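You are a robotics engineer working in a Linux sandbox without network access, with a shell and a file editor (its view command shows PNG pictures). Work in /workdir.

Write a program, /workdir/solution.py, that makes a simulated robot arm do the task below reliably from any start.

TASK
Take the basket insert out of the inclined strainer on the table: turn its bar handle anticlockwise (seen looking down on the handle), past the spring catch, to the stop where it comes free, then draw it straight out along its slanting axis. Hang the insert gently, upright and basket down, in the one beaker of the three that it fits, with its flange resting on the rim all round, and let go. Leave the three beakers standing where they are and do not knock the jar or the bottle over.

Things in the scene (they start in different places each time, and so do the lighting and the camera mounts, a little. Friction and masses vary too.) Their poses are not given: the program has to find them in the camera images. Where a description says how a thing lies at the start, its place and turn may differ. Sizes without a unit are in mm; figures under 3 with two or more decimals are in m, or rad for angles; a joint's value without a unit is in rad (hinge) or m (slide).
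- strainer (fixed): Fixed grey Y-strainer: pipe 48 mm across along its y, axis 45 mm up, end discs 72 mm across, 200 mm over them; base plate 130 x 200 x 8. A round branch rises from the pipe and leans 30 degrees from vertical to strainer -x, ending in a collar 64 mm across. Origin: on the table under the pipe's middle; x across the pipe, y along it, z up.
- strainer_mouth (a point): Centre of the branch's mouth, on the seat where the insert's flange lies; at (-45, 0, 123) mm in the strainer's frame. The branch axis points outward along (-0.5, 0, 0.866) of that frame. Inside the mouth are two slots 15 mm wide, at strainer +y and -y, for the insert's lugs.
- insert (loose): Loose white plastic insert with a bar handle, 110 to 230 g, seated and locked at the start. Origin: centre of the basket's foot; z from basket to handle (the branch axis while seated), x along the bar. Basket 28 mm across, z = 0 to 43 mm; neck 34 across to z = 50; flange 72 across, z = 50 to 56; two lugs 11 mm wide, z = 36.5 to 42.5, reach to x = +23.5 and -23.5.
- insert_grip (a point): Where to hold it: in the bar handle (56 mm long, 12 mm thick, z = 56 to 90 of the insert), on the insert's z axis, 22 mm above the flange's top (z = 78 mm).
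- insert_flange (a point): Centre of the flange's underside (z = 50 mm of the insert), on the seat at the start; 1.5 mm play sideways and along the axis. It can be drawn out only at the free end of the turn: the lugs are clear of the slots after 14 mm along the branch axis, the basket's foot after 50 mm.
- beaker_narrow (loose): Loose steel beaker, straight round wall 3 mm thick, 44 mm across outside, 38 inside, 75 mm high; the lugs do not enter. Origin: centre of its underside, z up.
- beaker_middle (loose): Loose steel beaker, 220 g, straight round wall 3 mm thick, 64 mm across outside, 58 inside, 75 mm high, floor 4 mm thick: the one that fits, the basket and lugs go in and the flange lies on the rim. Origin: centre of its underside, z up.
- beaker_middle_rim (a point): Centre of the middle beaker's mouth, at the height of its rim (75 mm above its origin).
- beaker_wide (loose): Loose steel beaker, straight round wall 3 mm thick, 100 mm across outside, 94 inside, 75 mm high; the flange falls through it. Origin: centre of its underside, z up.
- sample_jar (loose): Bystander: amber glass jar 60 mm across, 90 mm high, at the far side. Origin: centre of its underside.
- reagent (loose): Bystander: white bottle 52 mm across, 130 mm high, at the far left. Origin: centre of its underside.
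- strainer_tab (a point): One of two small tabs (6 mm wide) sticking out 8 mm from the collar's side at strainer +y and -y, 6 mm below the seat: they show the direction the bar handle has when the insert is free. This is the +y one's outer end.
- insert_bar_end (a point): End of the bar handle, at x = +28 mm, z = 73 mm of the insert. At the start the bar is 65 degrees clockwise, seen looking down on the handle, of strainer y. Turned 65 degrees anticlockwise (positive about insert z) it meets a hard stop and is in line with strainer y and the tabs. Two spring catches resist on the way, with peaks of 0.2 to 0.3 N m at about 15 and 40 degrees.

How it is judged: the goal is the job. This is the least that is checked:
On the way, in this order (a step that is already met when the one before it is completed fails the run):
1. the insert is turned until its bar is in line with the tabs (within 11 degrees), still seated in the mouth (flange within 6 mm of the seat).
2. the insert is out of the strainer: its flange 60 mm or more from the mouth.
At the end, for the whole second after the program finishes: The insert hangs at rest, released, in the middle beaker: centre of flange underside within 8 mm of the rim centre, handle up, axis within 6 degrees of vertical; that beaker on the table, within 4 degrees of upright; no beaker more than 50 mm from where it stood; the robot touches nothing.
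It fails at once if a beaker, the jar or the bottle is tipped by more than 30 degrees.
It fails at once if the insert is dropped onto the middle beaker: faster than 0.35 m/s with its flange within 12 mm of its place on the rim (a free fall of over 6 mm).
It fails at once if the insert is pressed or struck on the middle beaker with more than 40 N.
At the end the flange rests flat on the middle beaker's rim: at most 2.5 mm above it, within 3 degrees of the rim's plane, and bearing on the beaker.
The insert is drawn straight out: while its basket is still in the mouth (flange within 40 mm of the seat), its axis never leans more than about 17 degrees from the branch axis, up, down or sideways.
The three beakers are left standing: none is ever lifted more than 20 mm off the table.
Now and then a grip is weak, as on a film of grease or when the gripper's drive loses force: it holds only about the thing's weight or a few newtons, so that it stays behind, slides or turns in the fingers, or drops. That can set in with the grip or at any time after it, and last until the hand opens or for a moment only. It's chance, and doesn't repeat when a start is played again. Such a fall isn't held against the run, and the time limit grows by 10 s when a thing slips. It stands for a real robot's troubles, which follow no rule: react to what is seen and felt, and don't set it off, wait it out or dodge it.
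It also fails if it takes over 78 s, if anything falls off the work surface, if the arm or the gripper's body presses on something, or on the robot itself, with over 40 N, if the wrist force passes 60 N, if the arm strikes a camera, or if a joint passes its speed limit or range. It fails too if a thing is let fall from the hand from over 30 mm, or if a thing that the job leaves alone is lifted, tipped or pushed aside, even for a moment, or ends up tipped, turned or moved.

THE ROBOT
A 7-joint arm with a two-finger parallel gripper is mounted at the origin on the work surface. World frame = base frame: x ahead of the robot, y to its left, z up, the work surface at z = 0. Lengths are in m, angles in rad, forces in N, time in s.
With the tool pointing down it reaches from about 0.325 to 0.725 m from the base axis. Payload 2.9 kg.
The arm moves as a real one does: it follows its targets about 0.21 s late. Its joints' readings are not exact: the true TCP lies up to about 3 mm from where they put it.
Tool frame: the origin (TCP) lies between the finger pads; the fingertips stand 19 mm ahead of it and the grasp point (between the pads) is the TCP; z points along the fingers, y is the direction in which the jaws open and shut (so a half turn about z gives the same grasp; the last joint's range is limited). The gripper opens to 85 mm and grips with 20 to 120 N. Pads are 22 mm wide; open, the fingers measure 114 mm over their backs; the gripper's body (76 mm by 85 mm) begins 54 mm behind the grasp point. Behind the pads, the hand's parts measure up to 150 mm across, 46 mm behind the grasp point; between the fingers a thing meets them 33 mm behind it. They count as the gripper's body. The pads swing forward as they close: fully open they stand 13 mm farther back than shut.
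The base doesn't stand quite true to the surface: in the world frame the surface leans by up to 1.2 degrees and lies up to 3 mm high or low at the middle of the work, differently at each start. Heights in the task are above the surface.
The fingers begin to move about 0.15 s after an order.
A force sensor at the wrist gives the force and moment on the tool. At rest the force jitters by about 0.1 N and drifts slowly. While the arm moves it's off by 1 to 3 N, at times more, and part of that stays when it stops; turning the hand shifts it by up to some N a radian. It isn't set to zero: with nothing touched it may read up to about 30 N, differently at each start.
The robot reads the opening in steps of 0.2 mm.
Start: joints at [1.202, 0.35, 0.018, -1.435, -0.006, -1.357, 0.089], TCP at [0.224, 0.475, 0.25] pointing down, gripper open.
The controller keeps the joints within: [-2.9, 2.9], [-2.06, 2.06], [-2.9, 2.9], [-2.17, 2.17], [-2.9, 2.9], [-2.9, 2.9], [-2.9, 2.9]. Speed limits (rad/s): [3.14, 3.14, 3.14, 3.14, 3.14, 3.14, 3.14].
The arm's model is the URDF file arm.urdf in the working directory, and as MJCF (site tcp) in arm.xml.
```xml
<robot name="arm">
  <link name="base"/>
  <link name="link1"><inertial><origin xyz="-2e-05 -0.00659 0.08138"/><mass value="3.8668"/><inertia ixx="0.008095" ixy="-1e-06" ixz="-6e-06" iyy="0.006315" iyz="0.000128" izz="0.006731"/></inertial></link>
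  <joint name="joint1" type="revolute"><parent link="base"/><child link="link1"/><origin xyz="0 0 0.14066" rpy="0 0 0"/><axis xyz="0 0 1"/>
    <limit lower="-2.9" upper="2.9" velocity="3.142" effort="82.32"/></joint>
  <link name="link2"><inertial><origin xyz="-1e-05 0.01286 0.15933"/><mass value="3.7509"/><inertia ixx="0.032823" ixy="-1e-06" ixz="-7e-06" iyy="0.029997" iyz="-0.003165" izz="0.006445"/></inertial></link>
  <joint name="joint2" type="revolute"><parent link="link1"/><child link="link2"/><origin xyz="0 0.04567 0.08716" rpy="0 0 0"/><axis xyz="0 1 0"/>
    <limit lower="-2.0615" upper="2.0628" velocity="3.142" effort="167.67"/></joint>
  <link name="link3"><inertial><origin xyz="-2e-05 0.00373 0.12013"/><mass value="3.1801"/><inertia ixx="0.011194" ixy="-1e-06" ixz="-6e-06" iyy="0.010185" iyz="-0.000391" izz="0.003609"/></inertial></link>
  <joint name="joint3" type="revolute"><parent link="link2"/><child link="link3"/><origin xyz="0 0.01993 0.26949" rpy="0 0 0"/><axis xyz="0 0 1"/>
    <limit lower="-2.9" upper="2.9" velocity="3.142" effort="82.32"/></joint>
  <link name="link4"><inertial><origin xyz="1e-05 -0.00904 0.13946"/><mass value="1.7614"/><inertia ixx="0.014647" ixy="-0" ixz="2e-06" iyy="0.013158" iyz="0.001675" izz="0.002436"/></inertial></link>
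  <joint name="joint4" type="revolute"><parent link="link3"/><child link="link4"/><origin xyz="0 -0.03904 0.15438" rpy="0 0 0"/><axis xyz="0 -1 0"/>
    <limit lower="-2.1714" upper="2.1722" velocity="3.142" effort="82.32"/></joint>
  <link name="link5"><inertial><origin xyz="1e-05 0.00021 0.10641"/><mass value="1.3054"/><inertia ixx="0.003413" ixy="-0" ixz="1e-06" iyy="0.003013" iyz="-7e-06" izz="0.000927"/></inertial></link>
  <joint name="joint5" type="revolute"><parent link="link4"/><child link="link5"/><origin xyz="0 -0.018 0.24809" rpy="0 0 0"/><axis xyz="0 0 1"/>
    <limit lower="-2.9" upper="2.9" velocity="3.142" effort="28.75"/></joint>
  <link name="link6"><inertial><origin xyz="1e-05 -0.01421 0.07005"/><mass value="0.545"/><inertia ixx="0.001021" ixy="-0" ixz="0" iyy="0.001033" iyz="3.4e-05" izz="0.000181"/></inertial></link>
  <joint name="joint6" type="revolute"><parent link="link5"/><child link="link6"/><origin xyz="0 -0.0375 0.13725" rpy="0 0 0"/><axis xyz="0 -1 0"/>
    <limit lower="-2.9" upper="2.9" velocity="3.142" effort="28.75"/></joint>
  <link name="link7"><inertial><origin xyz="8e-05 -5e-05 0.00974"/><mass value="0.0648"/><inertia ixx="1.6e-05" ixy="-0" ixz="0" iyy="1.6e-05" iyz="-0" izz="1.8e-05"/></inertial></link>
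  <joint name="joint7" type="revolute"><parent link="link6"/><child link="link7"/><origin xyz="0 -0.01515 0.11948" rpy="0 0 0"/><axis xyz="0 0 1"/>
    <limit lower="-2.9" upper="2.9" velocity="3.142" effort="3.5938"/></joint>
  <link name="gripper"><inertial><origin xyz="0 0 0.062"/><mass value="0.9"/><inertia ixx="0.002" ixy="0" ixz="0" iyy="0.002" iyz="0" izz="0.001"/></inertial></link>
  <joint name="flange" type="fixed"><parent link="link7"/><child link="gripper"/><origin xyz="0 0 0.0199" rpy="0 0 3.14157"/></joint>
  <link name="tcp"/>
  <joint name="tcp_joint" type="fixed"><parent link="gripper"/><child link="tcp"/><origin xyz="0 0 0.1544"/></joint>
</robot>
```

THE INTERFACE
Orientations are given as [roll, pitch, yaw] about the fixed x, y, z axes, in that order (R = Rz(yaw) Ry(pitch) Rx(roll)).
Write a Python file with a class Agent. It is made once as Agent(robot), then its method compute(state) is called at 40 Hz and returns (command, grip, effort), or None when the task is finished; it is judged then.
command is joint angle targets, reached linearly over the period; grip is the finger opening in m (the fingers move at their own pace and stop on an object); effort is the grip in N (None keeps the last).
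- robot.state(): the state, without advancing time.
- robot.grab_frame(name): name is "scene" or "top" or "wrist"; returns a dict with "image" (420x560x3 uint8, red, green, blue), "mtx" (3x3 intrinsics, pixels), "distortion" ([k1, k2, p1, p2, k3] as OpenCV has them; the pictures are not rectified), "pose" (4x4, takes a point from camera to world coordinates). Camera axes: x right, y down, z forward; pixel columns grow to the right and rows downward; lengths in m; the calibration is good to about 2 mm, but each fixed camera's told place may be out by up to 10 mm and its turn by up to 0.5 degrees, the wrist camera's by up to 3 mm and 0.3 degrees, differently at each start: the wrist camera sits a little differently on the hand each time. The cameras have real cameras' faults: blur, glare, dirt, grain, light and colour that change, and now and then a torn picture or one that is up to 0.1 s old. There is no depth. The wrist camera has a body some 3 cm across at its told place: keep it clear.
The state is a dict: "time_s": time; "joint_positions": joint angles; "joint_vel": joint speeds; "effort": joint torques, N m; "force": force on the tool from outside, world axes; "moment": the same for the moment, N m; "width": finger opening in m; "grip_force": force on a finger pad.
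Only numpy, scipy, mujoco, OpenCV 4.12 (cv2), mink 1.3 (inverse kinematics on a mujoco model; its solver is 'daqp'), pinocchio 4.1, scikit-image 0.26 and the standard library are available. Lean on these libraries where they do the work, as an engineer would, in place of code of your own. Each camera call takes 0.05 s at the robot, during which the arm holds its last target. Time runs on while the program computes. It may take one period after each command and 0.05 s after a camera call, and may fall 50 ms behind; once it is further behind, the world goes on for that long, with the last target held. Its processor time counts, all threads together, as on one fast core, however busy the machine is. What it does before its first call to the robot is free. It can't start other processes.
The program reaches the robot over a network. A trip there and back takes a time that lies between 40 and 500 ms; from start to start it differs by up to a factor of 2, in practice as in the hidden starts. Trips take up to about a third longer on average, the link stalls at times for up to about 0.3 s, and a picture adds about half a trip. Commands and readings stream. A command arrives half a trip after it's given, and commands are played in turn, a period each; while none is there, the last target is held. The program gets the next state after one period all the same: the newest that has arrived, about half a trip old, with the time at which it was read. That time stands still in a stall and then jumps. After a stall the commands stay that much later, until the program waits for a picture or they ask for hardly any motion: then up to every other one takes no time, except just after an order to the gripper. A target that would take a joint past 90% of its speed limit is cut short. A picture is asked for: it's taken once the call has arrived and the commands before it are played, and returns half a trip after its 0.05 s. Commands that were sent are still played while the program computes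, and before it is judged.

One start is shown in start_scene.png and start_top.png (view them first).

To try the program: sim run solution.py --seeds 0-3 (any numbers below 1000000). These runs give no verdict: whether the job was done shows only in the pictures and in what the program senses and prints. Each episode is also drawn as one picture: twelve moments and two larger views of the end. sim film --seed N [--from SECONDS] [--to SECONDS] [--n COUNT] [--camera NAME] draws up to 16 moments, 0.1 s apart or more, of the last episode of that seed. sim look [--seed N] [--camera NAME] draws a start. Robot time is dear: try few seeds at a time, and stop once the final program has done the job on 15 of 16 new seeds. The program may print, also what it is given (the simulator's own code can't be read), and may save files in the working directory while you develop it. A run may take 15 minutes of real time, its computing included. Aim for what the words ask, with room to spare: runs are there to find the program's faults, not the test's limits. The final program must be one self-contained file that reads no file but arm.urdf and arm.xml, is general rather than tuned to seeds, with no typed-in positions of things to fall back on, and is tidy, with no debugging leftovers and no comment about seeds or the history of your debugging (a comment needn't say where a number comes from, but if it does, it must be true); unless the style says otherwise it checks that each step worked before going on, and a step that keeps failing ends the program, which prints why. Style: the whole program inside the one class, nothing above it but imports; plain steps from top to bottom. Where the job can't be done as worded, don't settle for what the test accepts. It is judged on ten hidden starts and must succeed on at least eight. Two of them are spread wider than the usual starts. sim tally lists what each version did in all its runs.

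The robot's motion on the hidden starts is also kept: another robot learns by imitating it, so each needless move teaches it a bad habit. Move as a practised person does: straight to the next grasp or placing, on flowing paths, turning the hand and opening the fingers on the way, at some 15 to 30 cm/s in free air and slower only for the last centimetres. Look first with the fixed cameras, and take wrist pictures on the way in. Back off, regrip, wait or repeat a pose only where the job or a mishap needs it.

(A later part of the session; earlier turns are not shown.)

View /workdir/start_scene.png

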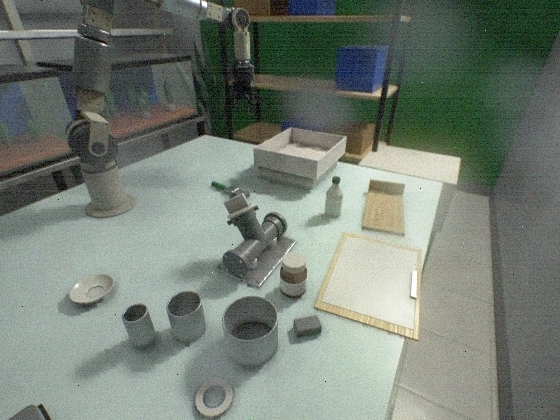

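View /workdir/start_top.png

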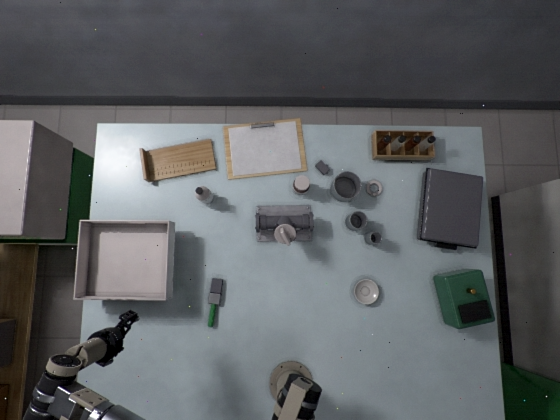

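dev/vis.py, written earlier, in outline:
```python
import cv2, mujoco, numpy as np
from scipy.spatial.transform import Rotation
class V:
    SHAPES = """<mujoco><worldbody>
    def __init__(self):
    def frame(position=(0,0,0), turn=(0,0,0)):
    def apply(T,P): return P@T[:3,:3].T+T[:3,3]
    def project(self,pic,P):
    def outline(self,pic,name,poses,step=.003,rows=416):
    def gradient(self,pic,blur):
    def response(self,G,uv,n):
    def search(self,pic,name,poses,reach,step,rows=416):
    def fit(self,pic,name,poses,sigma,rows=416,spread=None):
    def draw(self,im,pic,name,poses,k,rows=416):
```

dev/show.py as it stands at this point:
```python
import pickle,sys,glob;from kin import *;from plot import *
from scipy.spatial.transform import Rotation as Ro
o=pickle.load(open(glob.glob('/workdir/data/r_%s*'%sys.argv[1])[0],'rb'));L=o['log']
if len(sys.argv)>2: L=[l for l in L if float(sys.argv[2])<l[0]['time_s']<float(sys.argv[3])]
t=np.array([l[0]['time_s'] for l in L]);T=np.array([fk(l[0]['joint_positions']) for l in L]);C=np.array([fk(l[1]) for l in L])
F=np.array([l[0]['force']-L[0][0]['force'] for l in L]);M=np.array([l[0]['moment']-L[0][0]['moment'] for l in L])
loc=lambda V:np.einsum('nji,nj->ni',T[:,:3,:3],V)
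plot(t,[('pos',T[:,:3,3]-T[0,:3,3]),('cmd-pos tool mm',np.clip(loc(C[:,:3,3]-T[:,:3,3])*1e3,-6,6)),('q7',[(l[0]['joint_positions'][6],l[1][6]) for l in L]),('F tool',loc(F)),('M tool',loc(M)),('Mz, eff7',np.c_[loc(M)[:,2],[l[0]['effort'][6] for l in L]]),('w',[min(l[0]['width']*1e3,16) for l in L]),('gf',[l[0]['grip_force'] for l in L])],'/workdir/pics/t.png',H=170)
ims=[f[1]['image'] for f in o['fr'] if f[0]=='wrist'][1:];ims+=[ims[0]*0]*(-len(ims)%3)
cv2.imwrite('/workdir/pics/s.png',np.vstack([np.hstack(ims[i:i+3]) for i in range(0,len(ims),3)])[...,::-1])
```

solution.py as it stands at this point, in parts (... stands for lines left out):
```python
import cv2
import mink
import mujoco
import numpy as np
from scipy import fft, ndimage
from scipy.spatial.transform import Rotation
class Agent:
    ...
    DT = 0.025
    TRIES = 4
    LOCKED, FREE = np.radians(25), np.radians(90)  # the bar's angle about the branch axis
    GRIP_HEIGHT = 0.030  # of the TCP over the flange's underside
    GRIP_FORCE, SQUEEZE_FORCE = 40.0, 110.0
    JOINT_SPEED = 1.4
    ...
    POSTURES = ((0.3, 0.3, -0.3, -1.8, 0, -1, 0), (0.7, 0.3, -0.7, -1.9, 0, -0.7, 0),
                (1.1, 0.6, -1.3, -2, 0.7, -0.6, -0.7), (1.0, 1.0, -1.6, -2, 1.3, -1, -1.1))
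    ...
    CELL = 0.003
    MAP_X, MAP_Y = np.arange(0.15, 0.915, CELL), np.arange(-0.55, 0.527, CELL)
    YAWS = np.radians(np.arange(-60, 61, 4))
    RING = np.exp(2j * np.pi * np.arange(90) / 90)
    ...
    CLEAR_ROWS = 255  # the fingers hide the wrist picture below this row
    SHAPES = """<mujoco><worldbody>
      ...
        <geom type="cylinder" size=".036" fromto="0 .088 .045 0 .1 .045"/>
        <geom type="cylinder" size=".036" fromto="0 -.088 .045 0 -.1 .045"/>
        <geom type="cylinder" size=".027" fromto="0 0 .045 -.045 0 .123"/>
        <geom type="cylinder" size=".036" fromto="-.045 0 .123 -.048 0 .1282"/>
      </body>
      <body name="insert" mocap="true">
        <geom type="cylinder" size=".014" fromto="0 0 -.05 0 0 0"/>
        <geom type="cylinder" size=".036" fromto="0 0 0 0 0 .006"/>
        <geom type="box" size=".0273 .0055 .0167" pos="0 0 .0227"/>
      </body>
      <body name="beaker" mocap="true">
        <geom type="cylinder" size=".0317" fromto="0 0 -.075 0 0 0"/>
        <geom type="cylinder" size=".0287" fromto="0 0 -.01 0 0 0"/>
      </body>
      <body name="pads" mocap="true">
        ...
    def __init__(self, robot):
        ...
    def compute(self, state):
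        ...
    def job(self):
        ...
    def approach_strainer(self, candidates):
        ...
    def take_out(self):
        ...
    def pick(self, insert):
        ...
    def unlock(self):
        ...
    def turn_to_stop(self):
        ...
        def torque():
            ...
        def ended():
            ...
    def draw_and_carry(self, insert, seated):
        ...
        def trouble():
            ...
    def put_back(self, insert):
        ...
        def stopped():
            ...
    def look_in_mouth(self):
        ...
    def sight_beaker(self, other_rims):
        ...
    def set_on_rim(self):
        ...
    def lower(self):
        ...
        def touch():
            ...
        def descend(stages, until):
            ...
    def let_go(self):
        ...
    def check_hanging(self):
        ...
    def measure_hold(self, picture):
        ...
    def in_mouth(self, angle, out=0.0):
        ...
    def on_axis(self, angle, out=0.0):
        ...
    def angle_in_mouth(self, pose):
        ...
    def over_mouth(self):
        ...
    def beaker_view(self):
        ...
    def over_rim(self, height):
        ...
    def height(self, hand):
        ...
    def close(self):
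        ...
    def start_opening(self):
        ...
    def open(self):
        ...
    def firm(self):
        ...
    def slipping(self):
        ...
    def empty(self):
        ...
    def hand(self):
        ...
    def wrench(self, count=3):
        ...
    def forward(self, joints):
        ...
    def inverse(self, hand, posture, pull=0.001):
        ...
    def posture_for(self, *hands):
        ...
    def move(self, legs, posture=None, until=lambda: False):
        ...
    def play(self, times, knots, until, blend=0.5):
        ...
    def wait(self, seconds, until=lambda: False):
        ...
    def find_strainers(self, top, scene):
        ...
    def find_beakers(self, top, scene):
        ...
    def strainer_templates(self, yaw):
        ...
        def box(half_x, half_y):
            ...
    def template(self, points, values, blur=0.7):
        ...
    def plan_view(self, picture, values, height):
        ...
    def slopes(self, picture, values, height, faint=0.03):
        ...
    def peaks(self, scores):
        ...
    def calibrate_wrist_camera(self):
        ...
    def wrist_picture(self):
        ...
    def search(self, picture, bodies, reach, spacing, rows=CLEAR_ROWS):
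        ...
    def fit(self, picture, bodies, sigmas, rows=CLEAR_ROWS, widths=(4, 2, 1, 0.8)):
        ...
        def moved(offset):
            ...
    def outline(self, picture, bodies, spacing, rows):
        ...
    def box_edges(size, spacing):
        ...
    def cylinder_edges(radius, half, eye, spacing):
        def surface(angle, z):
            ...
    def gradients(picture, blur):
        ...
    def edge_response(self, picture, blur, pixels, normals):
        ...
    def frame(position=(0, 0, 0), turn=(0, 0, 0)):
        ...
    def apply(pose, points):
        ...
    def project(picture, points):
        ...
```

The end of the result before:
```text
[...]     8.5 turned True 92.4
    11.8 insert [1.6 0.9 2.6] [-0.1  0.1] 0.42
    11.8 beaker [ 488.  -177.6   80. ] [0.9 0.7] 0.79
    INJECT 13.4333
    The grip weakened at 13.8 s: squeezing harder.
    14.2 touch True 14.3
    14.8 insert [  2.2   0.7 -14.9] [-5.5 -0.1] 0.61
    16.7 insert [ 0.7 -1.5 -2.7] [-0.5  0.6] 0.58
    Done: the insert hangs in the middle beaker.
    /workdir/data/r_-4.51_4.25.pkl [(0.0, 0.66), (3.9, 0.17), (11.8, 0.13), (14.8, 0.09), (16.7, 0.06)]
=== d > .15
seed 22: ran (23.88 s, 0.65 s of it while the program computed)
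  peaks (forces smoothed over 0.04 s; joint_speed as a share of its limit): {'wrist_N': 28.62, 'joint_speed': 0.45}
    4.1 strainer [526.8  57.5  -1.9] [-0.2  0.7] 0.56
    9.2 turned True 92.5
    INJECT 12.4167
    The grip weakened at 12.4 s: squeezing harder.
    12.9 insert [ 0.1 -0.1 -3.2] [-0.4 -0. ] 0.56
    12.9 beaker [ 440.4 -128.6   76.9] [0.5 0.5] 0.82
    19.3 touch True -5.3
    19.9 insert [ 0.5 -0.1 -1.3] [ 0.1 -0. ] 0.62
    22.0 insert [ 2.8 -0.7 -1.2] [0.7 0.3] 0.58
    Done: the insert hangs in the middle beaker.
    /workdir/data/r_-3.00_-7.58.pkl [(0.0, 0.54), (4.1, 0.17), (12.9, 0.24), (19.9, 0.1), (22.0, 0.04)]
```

```bash
cd /workdir/dev; python show.py 7.76 8.5 14; cp ../pics/t.png ../pics/a.png;cp ../pics/s.png ../pics/c.png; python show.py -3.89 5 12.5; cp ../pics/t.png ../pics/b.png; python - <<'E'
import pickle,numpy as np
np.set_printoptions(precision=2,suppress=True,linewidth=170)
L=pickle.load(open('../data/r_9.12_1.25.pkl','rb'))['log'];V=np.array([l[0]['joint_vel'] for l in L]);i=abs(V).max(1).argmax()
for l in L[i-22:i+6:2]:print('%.2f'%l[0]['time_s'],l[0]['joint_vel'],l[1][6].round(2),l[0]['joint_positions'][6].round(2),l[0]['width'],round(l[0]['grip_force']))
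E
```

View /workdir/pics/a.png

View /workdir/pics/b.png

```text
6.79 [-0.    0.    0.    0.    0.01  0.02 -0.82] 0.21 0.77 0.011315 41
6.83 [-0.   -0.   -0.   -0.    0.    0.02 -0.84] 0.16 0.74 0.011315 41
6.83 [-0.   -0.   -0.   -0.    0.    0.02 -0.84] 0.11 0.74 0.011315 41
6.87 [-0.   -0.    0.    0.   -0.01  0.01 -0.91] 0.06 0.71 0.011315 41
6.92 [-0.  -0.  -0.   0.  -0.  -0.  -0.9] 0.01 0.66 0.011315 41
7.03 [-0.    0.   -0.   -0.01 -0.02  0.04 -0.98] -0.04 0.54 0.015965 0
7.08 [-0.    0.    0.    0.01 -0.   -0.   -1.01] -0.04 0.49 0.015965 0
7.13 [ 0.   -0.    0.   -0.    0.   -0.   -1.01] -0.04 0.44 0.015965 0
7.18 [ 0.01 -0.    0.01 -0.    0.   -0.   -0.84] -0.04 0.39 0.015965 0
7.24 [-0.01 -0.   -0.    0.   -0.   -0.   -1.  ] -0.04 0.34 0.015965 4
7.29 [-0.01 -0.    0.   -0.   -0.    0.   -0.99] -0.04 0.29 0.015965 5
7.33 [ 0.01 -0.01 -0.01  0.   -0.01  0.02 -2.8 ] -0.04 0.24 0.01147 21
7.38 [ 0.01  0.   -0.01  0.   -0.    0.   -0.99] -0.04 0.2 0.011315 43
7.42 [-0.01  0.    0.01  0.    0.   -0.02 -0.99] -0.04 0.16 0.01023 107
```

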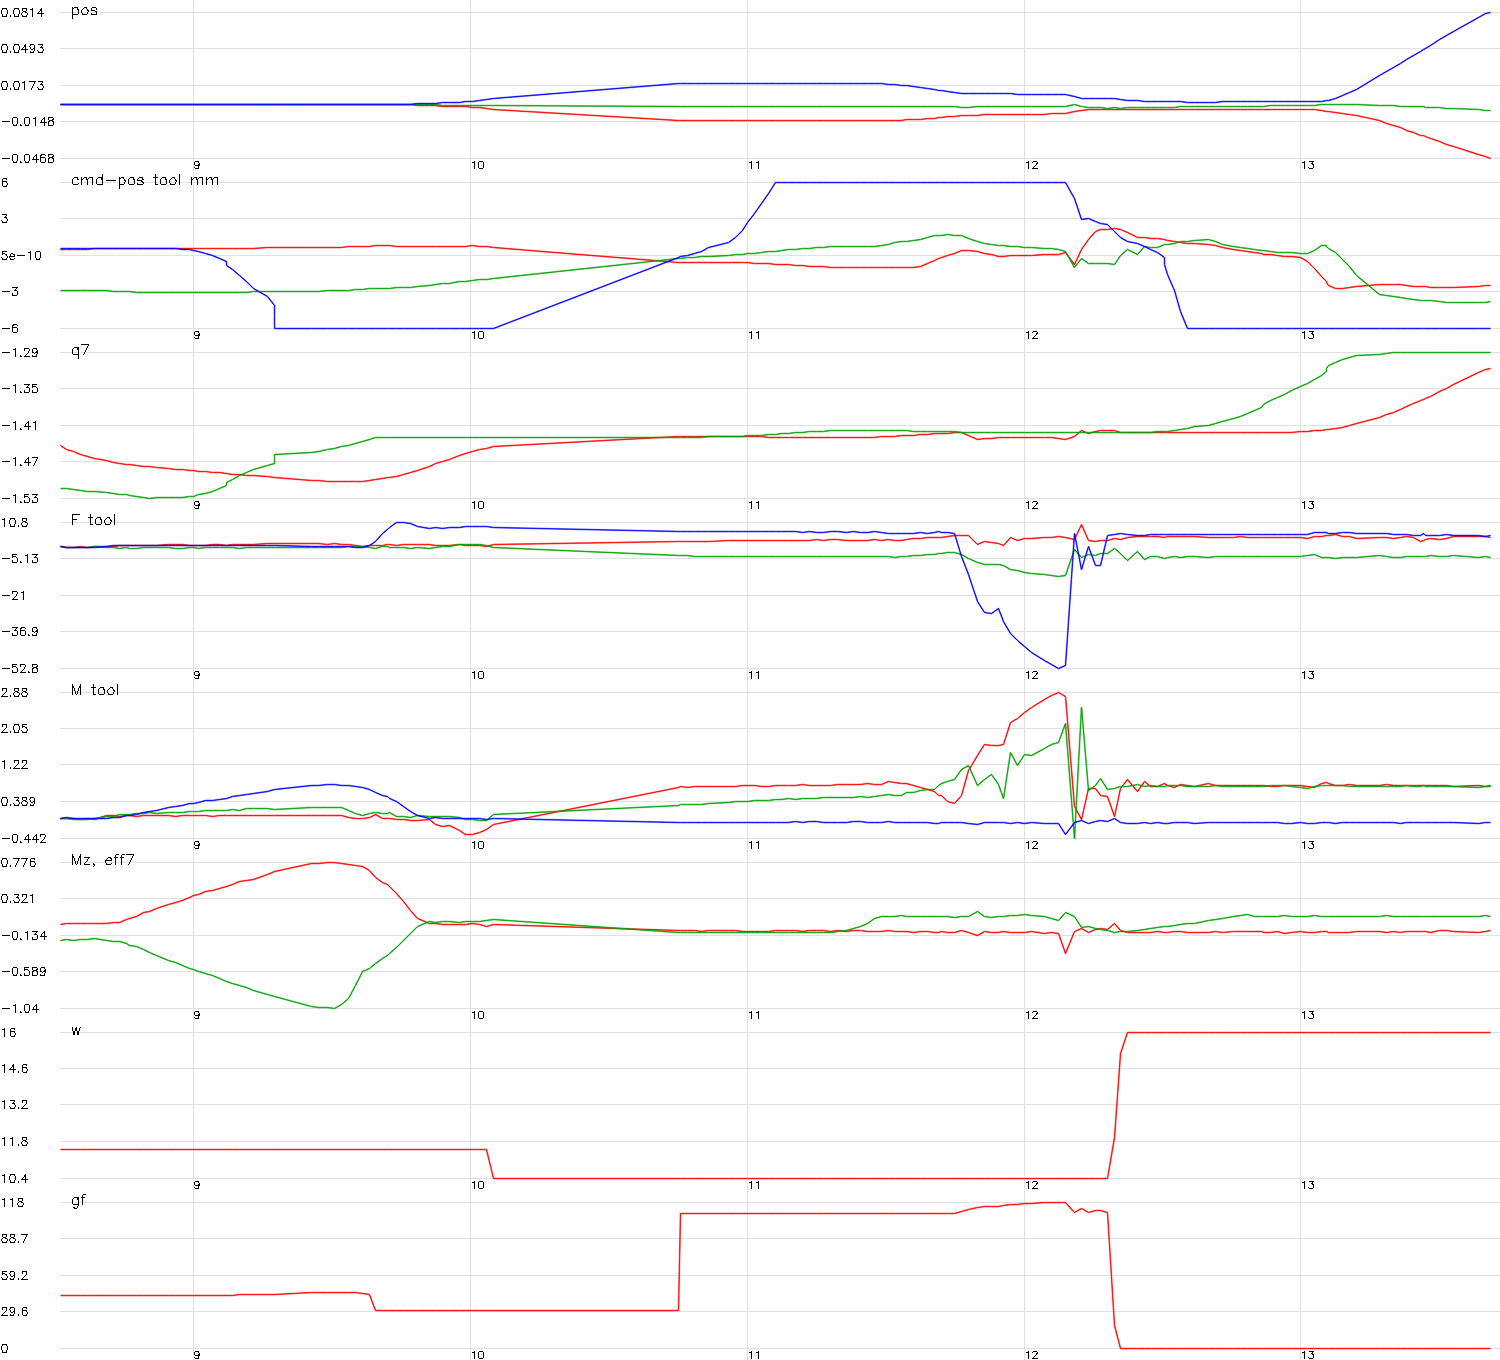

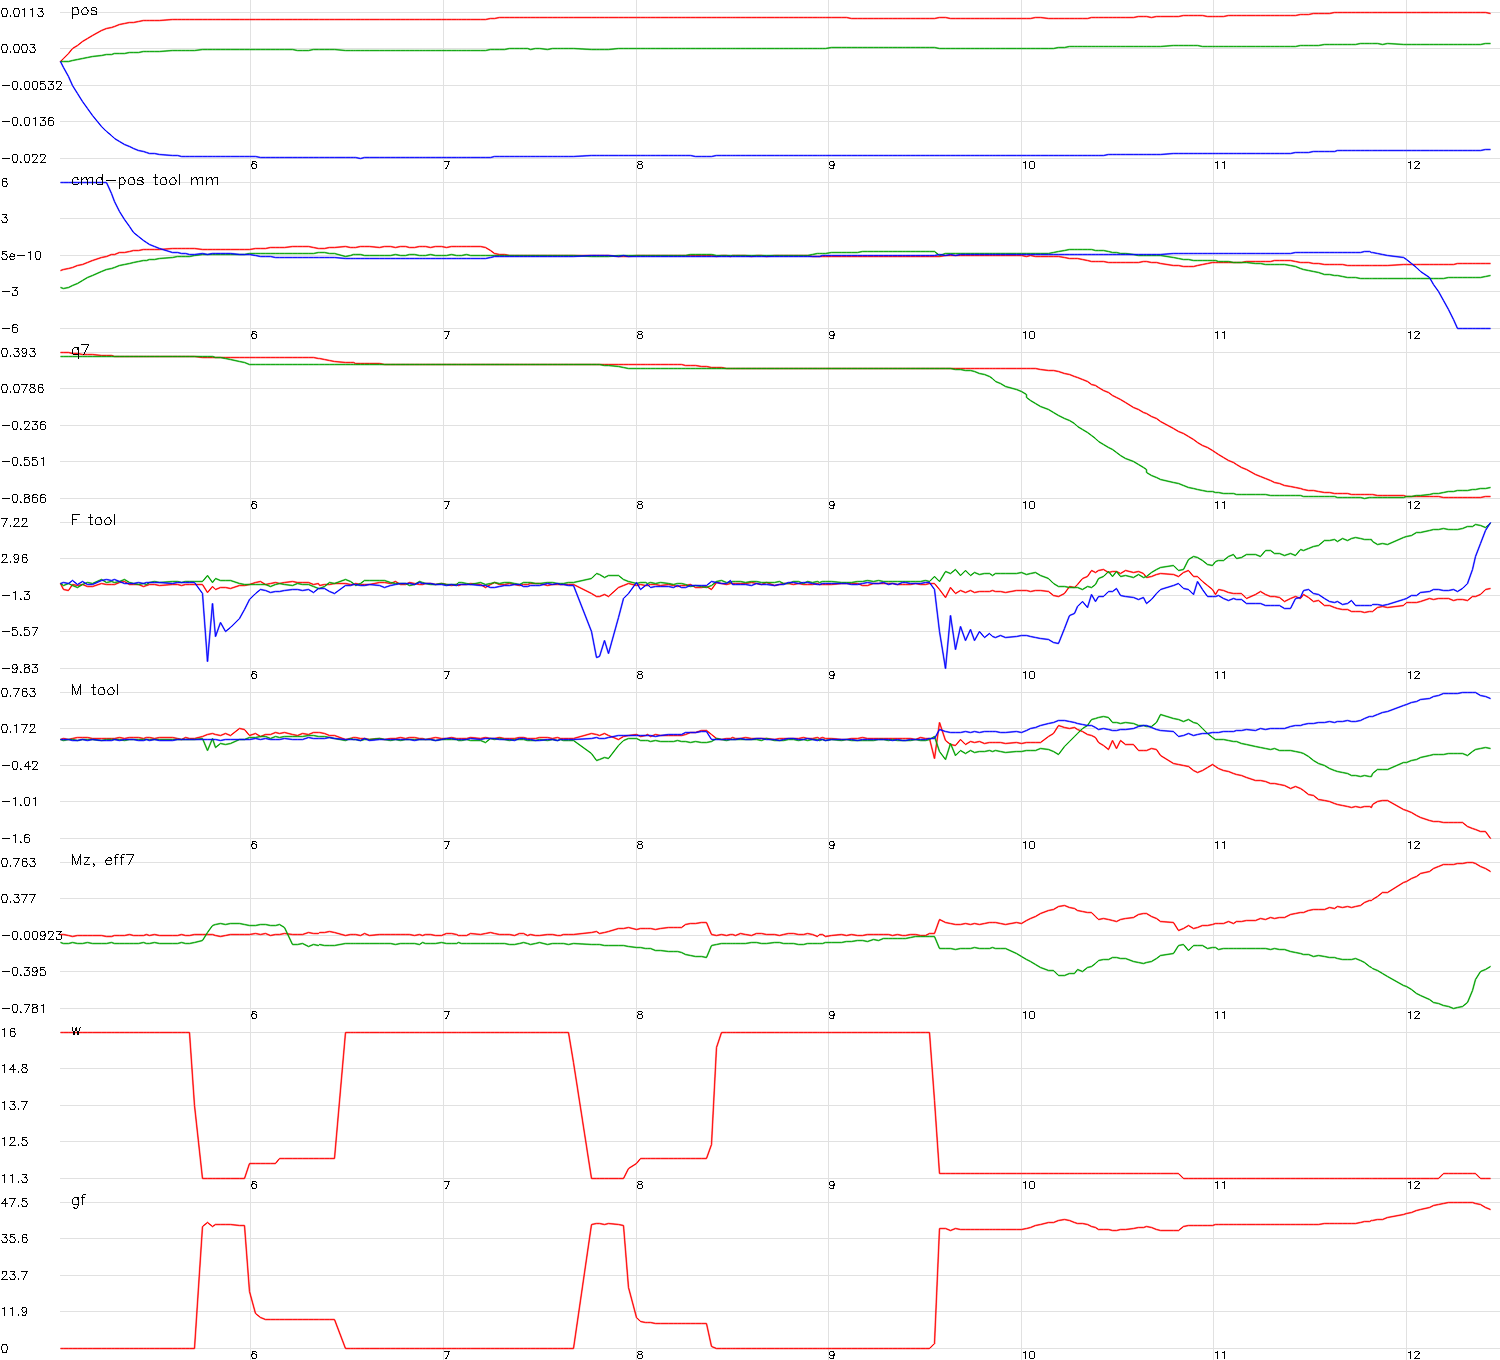

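```bash
cd /workdir/dev; cat > e2.py <<'E'
import sys,os,pickle,glob,numpy as np;os.chdir('/workdir');sys.path.insert(0,'.');sys.path.insert(0,'dev')
from solution import *
from vis import big
np.set_printoptions(precision=1,suppress=True,linewidth=150)
a=Agent(None);ims=[];pads=[];D=[]
for f in sorted(glob.glob('data/r_*')):
    o=pickle.load(open(f,'rb'));W=[x for x in o['fr'] if x[0]=='wrist']
    class R:
        def grab_frame(s,n):return dict(s.c[1])
        def state(s):return s.c[2]
    a.robot=R();R.c=W[0];a.calibrate_wrist_camera();pads.append((a.told_mount-a.mount)[:3,3]*1e3)
    H=[w for w in W if 0.009<w[2]['width']<.013 and w[2]['grip_force']>30 and w[1]['pose'][2,3]>.33]
    if not H:continue
    R.c=H[0];pic=a.wrist_picture();a.hold=a.hand_on_insert;a.measure_hold(pic);I=pic['hand']@np.linalg.inv(a.hold)
    N=pic['hand']@np.linalg.inv(a.hand_on_insert);D.append((f,pic,N));print(f,(np.linalg.inv(N)@I)[:3,3]*1e3)
    if len(ims)<12:
        im=big(pic,3)
        for u in a.project(pic,a.outline(pic,{'insert':N},.004,255)[0]):cv2.circle(im,tuple(np.int32((u+.5)*3)),1,(255,0,0),-1)
        im=im[530:800,420:990].copy();cv2.putText(im,f[7:-4],(0,15),0,.5,(255,255,0));ims.append(im)
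print(np.mean(pads,0),np.std(pads,0),len(pads));pickle.dump(D,open('data/held.pk','wb'))
cv2.imwrite('pics/t.png',np.vstack([np.hstack(ims[i:i+3]) for i in range(0,12,3)])[...,::-1])
l=[cv2.resize(pickle.load(open(glob.glob('data/r_%s*'%k)[0],'rb'))['fr'][-1][1]['image'][110:310,140:360],None,fx=3,fy=3,interpolation=cv2.INTER_CUBIC) for k in('7.76','-3.00')]
cv2.imwrite('pics/s.png',np.hstack(l)[...,::-1])
E
python e2.py
```

View /workdir/pics/t.png

View /workdir/pics/s.png

```text
data/r_-0.15_0.32.pkl [0.5 0.1 2.5]
data/r_-0.27_-2.52.pkl [0.7 0.5 4. ]
data/r_-3.00_-7.58.pkl [ 0.  -0.1 -3.1]
data/r_-3.62_-2.42.pkl [-1.   1.5 -4.2]
data/r_-3.63_9.28.pkl [0.9 0.2 0.6]
data/r_-3.89_-6.50.pkl [-1.6  0.3  3.4]
data/r_-4.51_4.25.pkl [1.6 0.9 2.6]
data/r_-8.22_-0.71.pkl [-0.   1.1  0.8]
data/r_1.03_-6.66.pkl [-0.7 -0.1  3.3]
data/r_1.58_-8.19.pkl [0.1 0.1 1.5]
data/r_1.95_-6.52.pkl [0.7 0.7 3.2]
data/r_2.35_12.09.pkl [-0.6  1.1  0.5]
data/r_3.30_0.01.pkl [-0.1  1.1 -0.9]
data/r_3.64_6.97.pkl [-0.7  1.2 -0.1]
data/r_7.76_-1.67.pkl [-1.6  0.7  4.9]
data/r_9.12_1.25.pkl [ 0.  -0.6 -2.2]
[ 0.8 -0.2 -0.7] [1.1 1.1 1.2] 22
```

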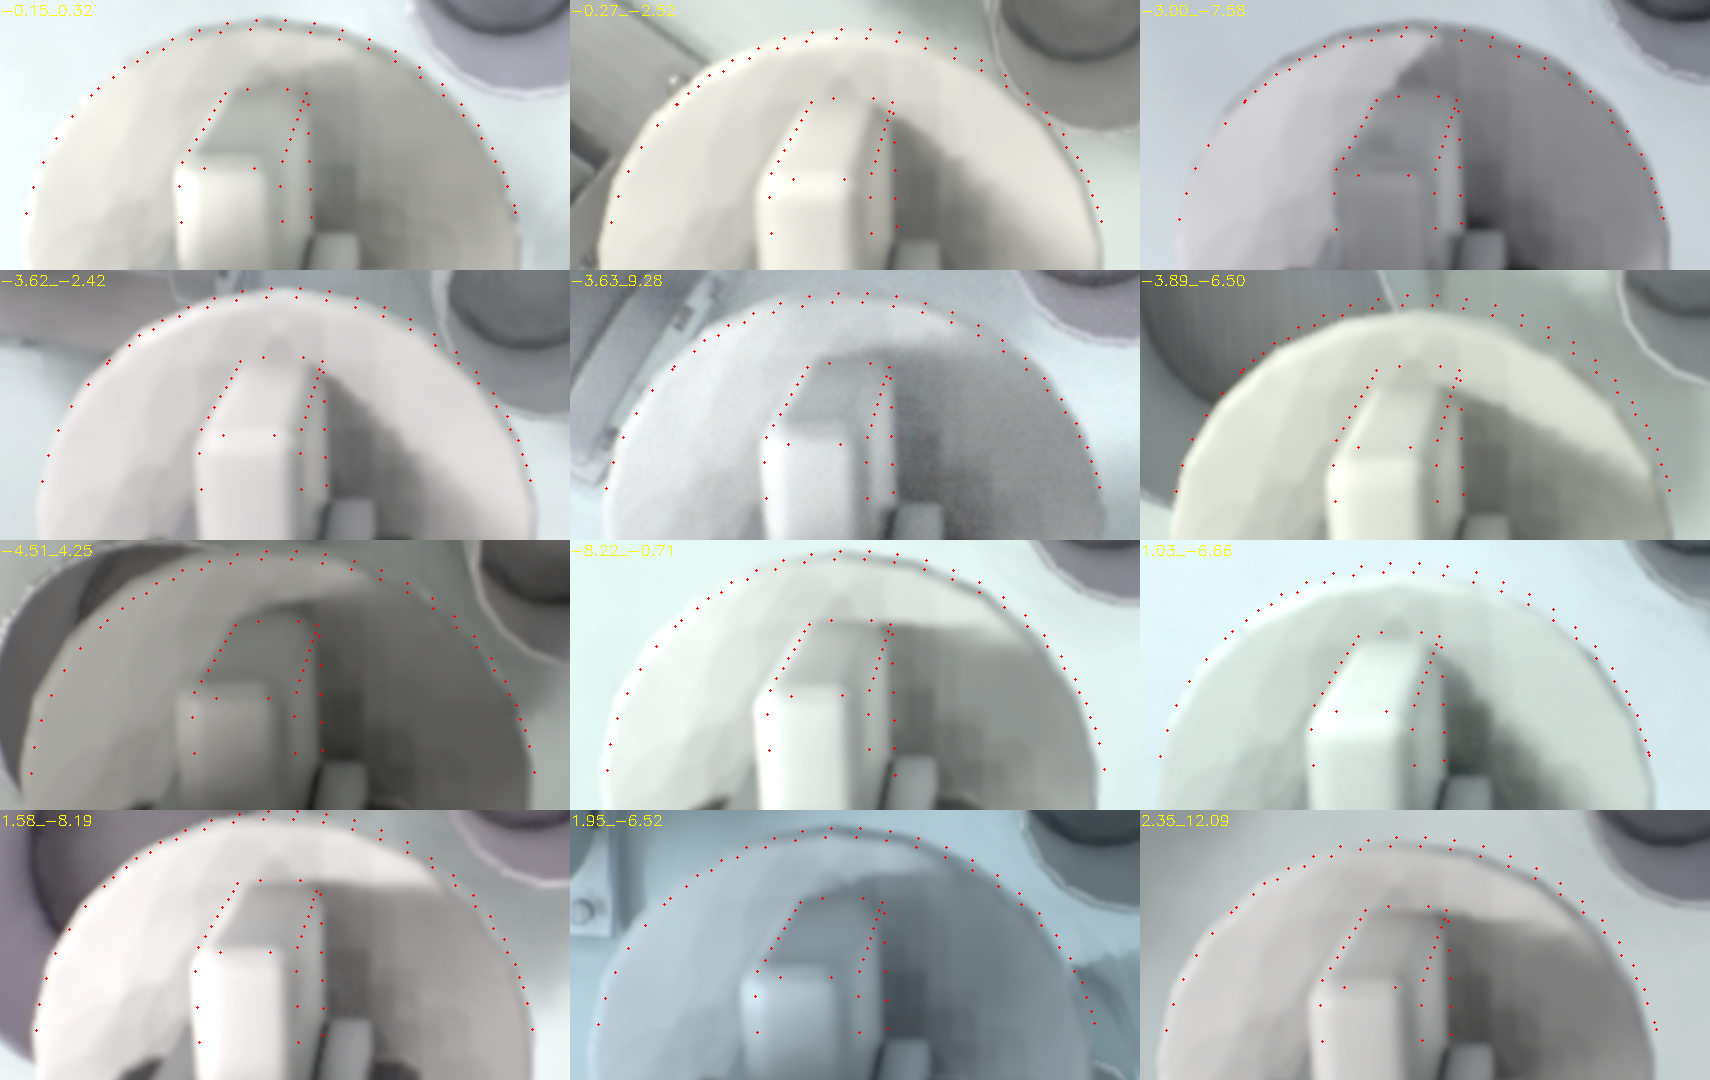

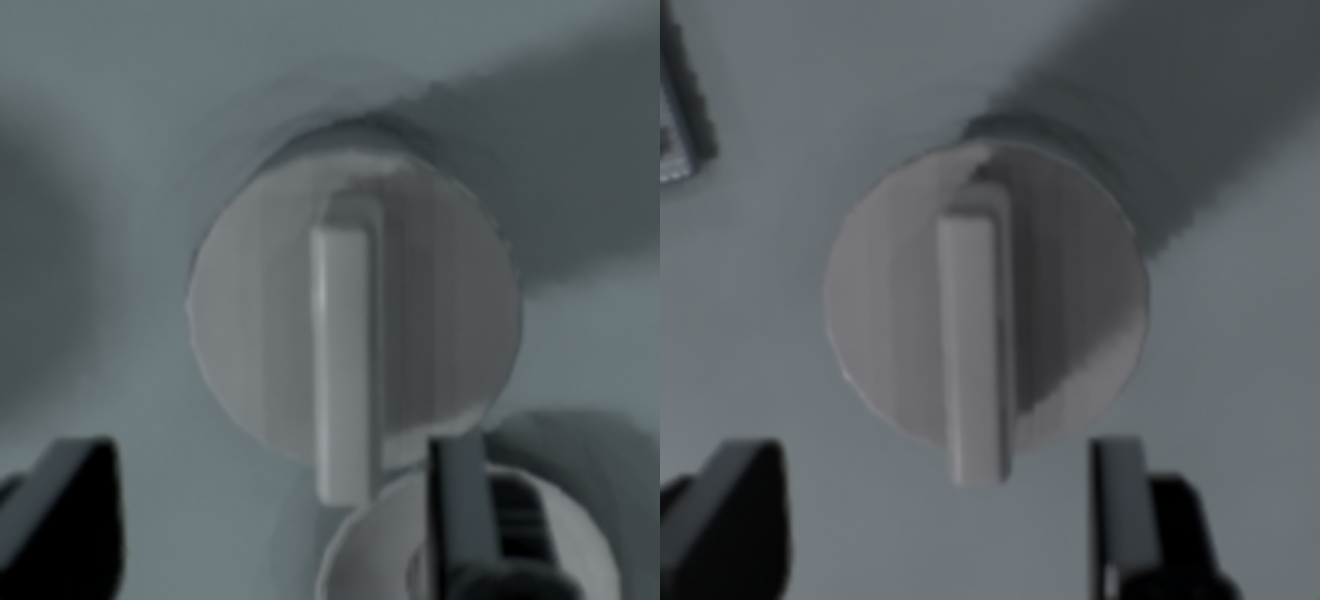

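```bash
cd /workdir/dev; cat > e3.py <<'E'
import sys,os,pickle,glob,numpy as np;os.chdir('/workdir');sys.path.insert(0,'.');sys.path.insert(0,'dev')
from solution import *
np.set_printoptions(precision=1,suppress=True,linewidth=190)
a=Agent(None);D=pickle.load(open('data/held.pk','rb'));S0=a.SHAPES
for r,z0,z1,bar in[(.036,0,.006,0),(.0358,.001,.005,0),(.0357,.002,.004,0),(.0357,.003,.005,0),(.0357,.002,.004,1)]:
    S=S0.replace('size=".036" fromto="0 0 0 0 0 .006"','size="%f" fromto="0 0 %f 0 0 %f"'%(r,z0,z1))
    if bar:S=S.replace('size=".0273 .0055 .0167" pos="0 0 .0227"','size=".0268 .0052 .0165" pos="0 0 .0225"')
    a.shapes=mujoco.MjModel.from_xml_string(S);a.placed=mujoco.MjData(a.shapes);print(r,z0,z1,bar)
    for sz in(.003,.0005):
        R=[]
        for f,pic,N in D:
            G,_=a.search(pic,{'insert':N},.002,.0005)
            I,s=a.fit(pic,{'insert':G},(.003,.002,sz,.005,.005,.005),widths=(2,1,.8));R.append(np.r_[(np.linalg.inv(N)@I)[:3,3]*1e3,s*10])
        R=np.array(R);print('  ',sz,R.mean(0),R.std(0),R[:,2] if sz>.001 else R[:,0])
    M=np.array([[a.search(pic,{'insert':N@a.frame((0,0,-d))},.002,.001)[1] for d in np.arange(0,.025,.004)] for f,pic,N in D]);print('   gain over nominal',(M-M[:,:1]).max(0)*100,'mean',M.mean(0)*100)
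E
python e3.py; cat > e4.py <<'E'
import sys,os,pickle,glob,numpy as np;os.chdir('/workdir');sys.path.insert(0,'.');sys.path.insert(0,'dev')
from solution import *
from vis import big
np.set_printoptions(precision=1,suppress=True,linewidth=190)
a=Agent(None);o=pickle.load(open(glob.glob('data/r_7.76*')[0],'rb'));W=[x for x in o['fr'] if x[0]=='wrist']
class R:
    def grab_frame(s,n):return dict(s.c[1])
    def state(s):return s.c[2]
a.robot=R();R.c=W[0];a.calibrate_wrist_camera();rim=a.frame((.4356,-.2885,.0765));l=[]
for w in W[-2:]:
    R.c=w;pic=a.wrist_picture();im=big(pic,3);print(pic['hand'][:3,3]*1e3,a.forward(w[2]['joint_positions'])[:3,3]*1e3,(a.forward(o['log'][-1][1])[:3,3]*1e3))
    for u in a.project(pic,a.outline(pic,{'beaker':rim},.004,255)[0]):cv2.circle(im,tuple(np.int32((u+.5)*3)),1,(255,0,0),-1)
    l.append(im[350:900,450:1200])
cv2.imwrite('pics/s.png',np.hstack(l)[...,::-1])
E
python e4.py; python show.py 7.76 20 27; python e4.py >/dev/null
```

View /workdir/pics/s.png

View /workdir/pics/t.png

```text
0.036 0 0.006 0
   0.003 [-0.4  0.7  0.2  5.1] [1.1 0.6 2.1 0.5] [ 1.8 -1.6 -1.6 -3.3  0.5  2.4  1.9  0.8 -3.3  1.5  2.   0.5 -0.9 -0.1  4.4 -1.9]
   0.0005 [-0.3  0.6  0.1  4.9] [1.1 0.6 0.2 0.7] [ 0.2  0.   0.4 -0.1  0.8 -2.3  1.7 -0.1 -1.9 -0.1  0.1 -0.6 -0.1 -0.6 -2.4  0.2]
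   gain over nominal [ 0.   4.2  2.4 -0.3 -3.1 -8.6 -8.7] mean [68.5 66.3 62.7 57.6 51.3 43.8 37.9]
0.0358 0.001 0.005 0
   0.003 [0.  0.7 0.4 5. ] [1.3 0.7 2.  0.7] [-0.9 -1.6 -1.1 -2.6  0.6 -2.6  2.9  1.6 -2.1  2.5  3.2  1.1  0.3  0.9  3.4  1.3]
   0.0005 [0.1 0.6 0.  4.7] [1.1 0.7 0.2 0.8] [-0.5  0.2  0.6 -0.   1.4 -1.1  1.7  0.5 -2.5  0.6 -0.1 -0.1  0.3 -0.4 -1.5  2. ]
   gain over nominal [ 0.   3.4  1.9  0.4 -3.2 -8.2 -7.1] mean [68.6 65.7 61.6 57.4 51.4 44.2 37.9]
0.0357 0.002 0.004 0
   0.003 [0.4 0.7 0.4 5.5] [1.4 0.7 2.1 0.8] [ 1.2 -0.8  1.5 -2.   1.  -3.   5.1  1.8 -0.6  4.  -2.3  1.2  0.6 -1.8 -0.3  1.4]
   0.0005 [ 0.3  0.9 -0.   5.2] [1.3 0.6 0.1 0.7] [ 1.1  0.3  1.9  0.2  1.6 -2.   1.6  0.7 -2.5 -0.1  0.9  0.3  0.8  0.3 -1.6  2. ]
   gain over nominal [ 0.   2.4  2.3  0.3 -4.6 -8.3 -7.3] mean [68.9 65.8 61.3 57.4 51.7 44.3 38.2]
0.0357 0.003 0.005 0
   0.003 [0.5 0.7 0.  5.5] [1.4 0.7 2.1 0.8] [ 0.5 -1.4  0.7 -2.9 -0.3 -3.4  4.6  0.4 -1.2  2.9 -2.3 -0.5  0.8 -0.8  2.1  1.7]
   0.0005 [ 0.6  0.7 -0.   5.2] [1.2 0.6 0.2 0.9] [ 1.2  0.5  2.1  0.3  1.7 -1.   1.8  0.9 -2.4  0.3  1.3  0.4  0.7  0.5 -1.3  2.1]
   gain over nominal [ 0.   3.5  2.2  0.6 -4.  -7.7 -6.9] mean [68.7 65.9 62.1 57.9 52.9 46.  39.3]
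0.0357 0.002 0.004 1
   0.003 [ 0.2  0.9 -0.3  5.2] [1.4 0.7 2.  0.9] [-2.8 -0.6  1.8 -2.1  1.1 -3.7  4.3  1.8 -0.1 -0.7 -2.1  1.1  0.1 -1.4 -1.  -1.2]
   0.0005 [ 0.2  0.7 -0.1  5.1] [1.3 0.7 0.1 0.8] [ 0.9  0.3  1.7  0.2  1.7 -2.   0.6  0.8 -2.6  0.1  0.5  0.4  0.7  0.4 -2.   1.8]
   gain over nominal [  0.    1.5   1.    0.4  -5.3  -7.4 -10.8] mean [70.2 68.6 63.1 58.5 53.3 46.  38.8]
[ 438.7 -218.   239.9] [ 440.4 -219.7  240. ] [ 435.6 -288.1  191.5]
[ 435.9 -288.1  186.4] [ 435.6 -287.9  190.5] [ 435.6 -288.1  191.5]
```

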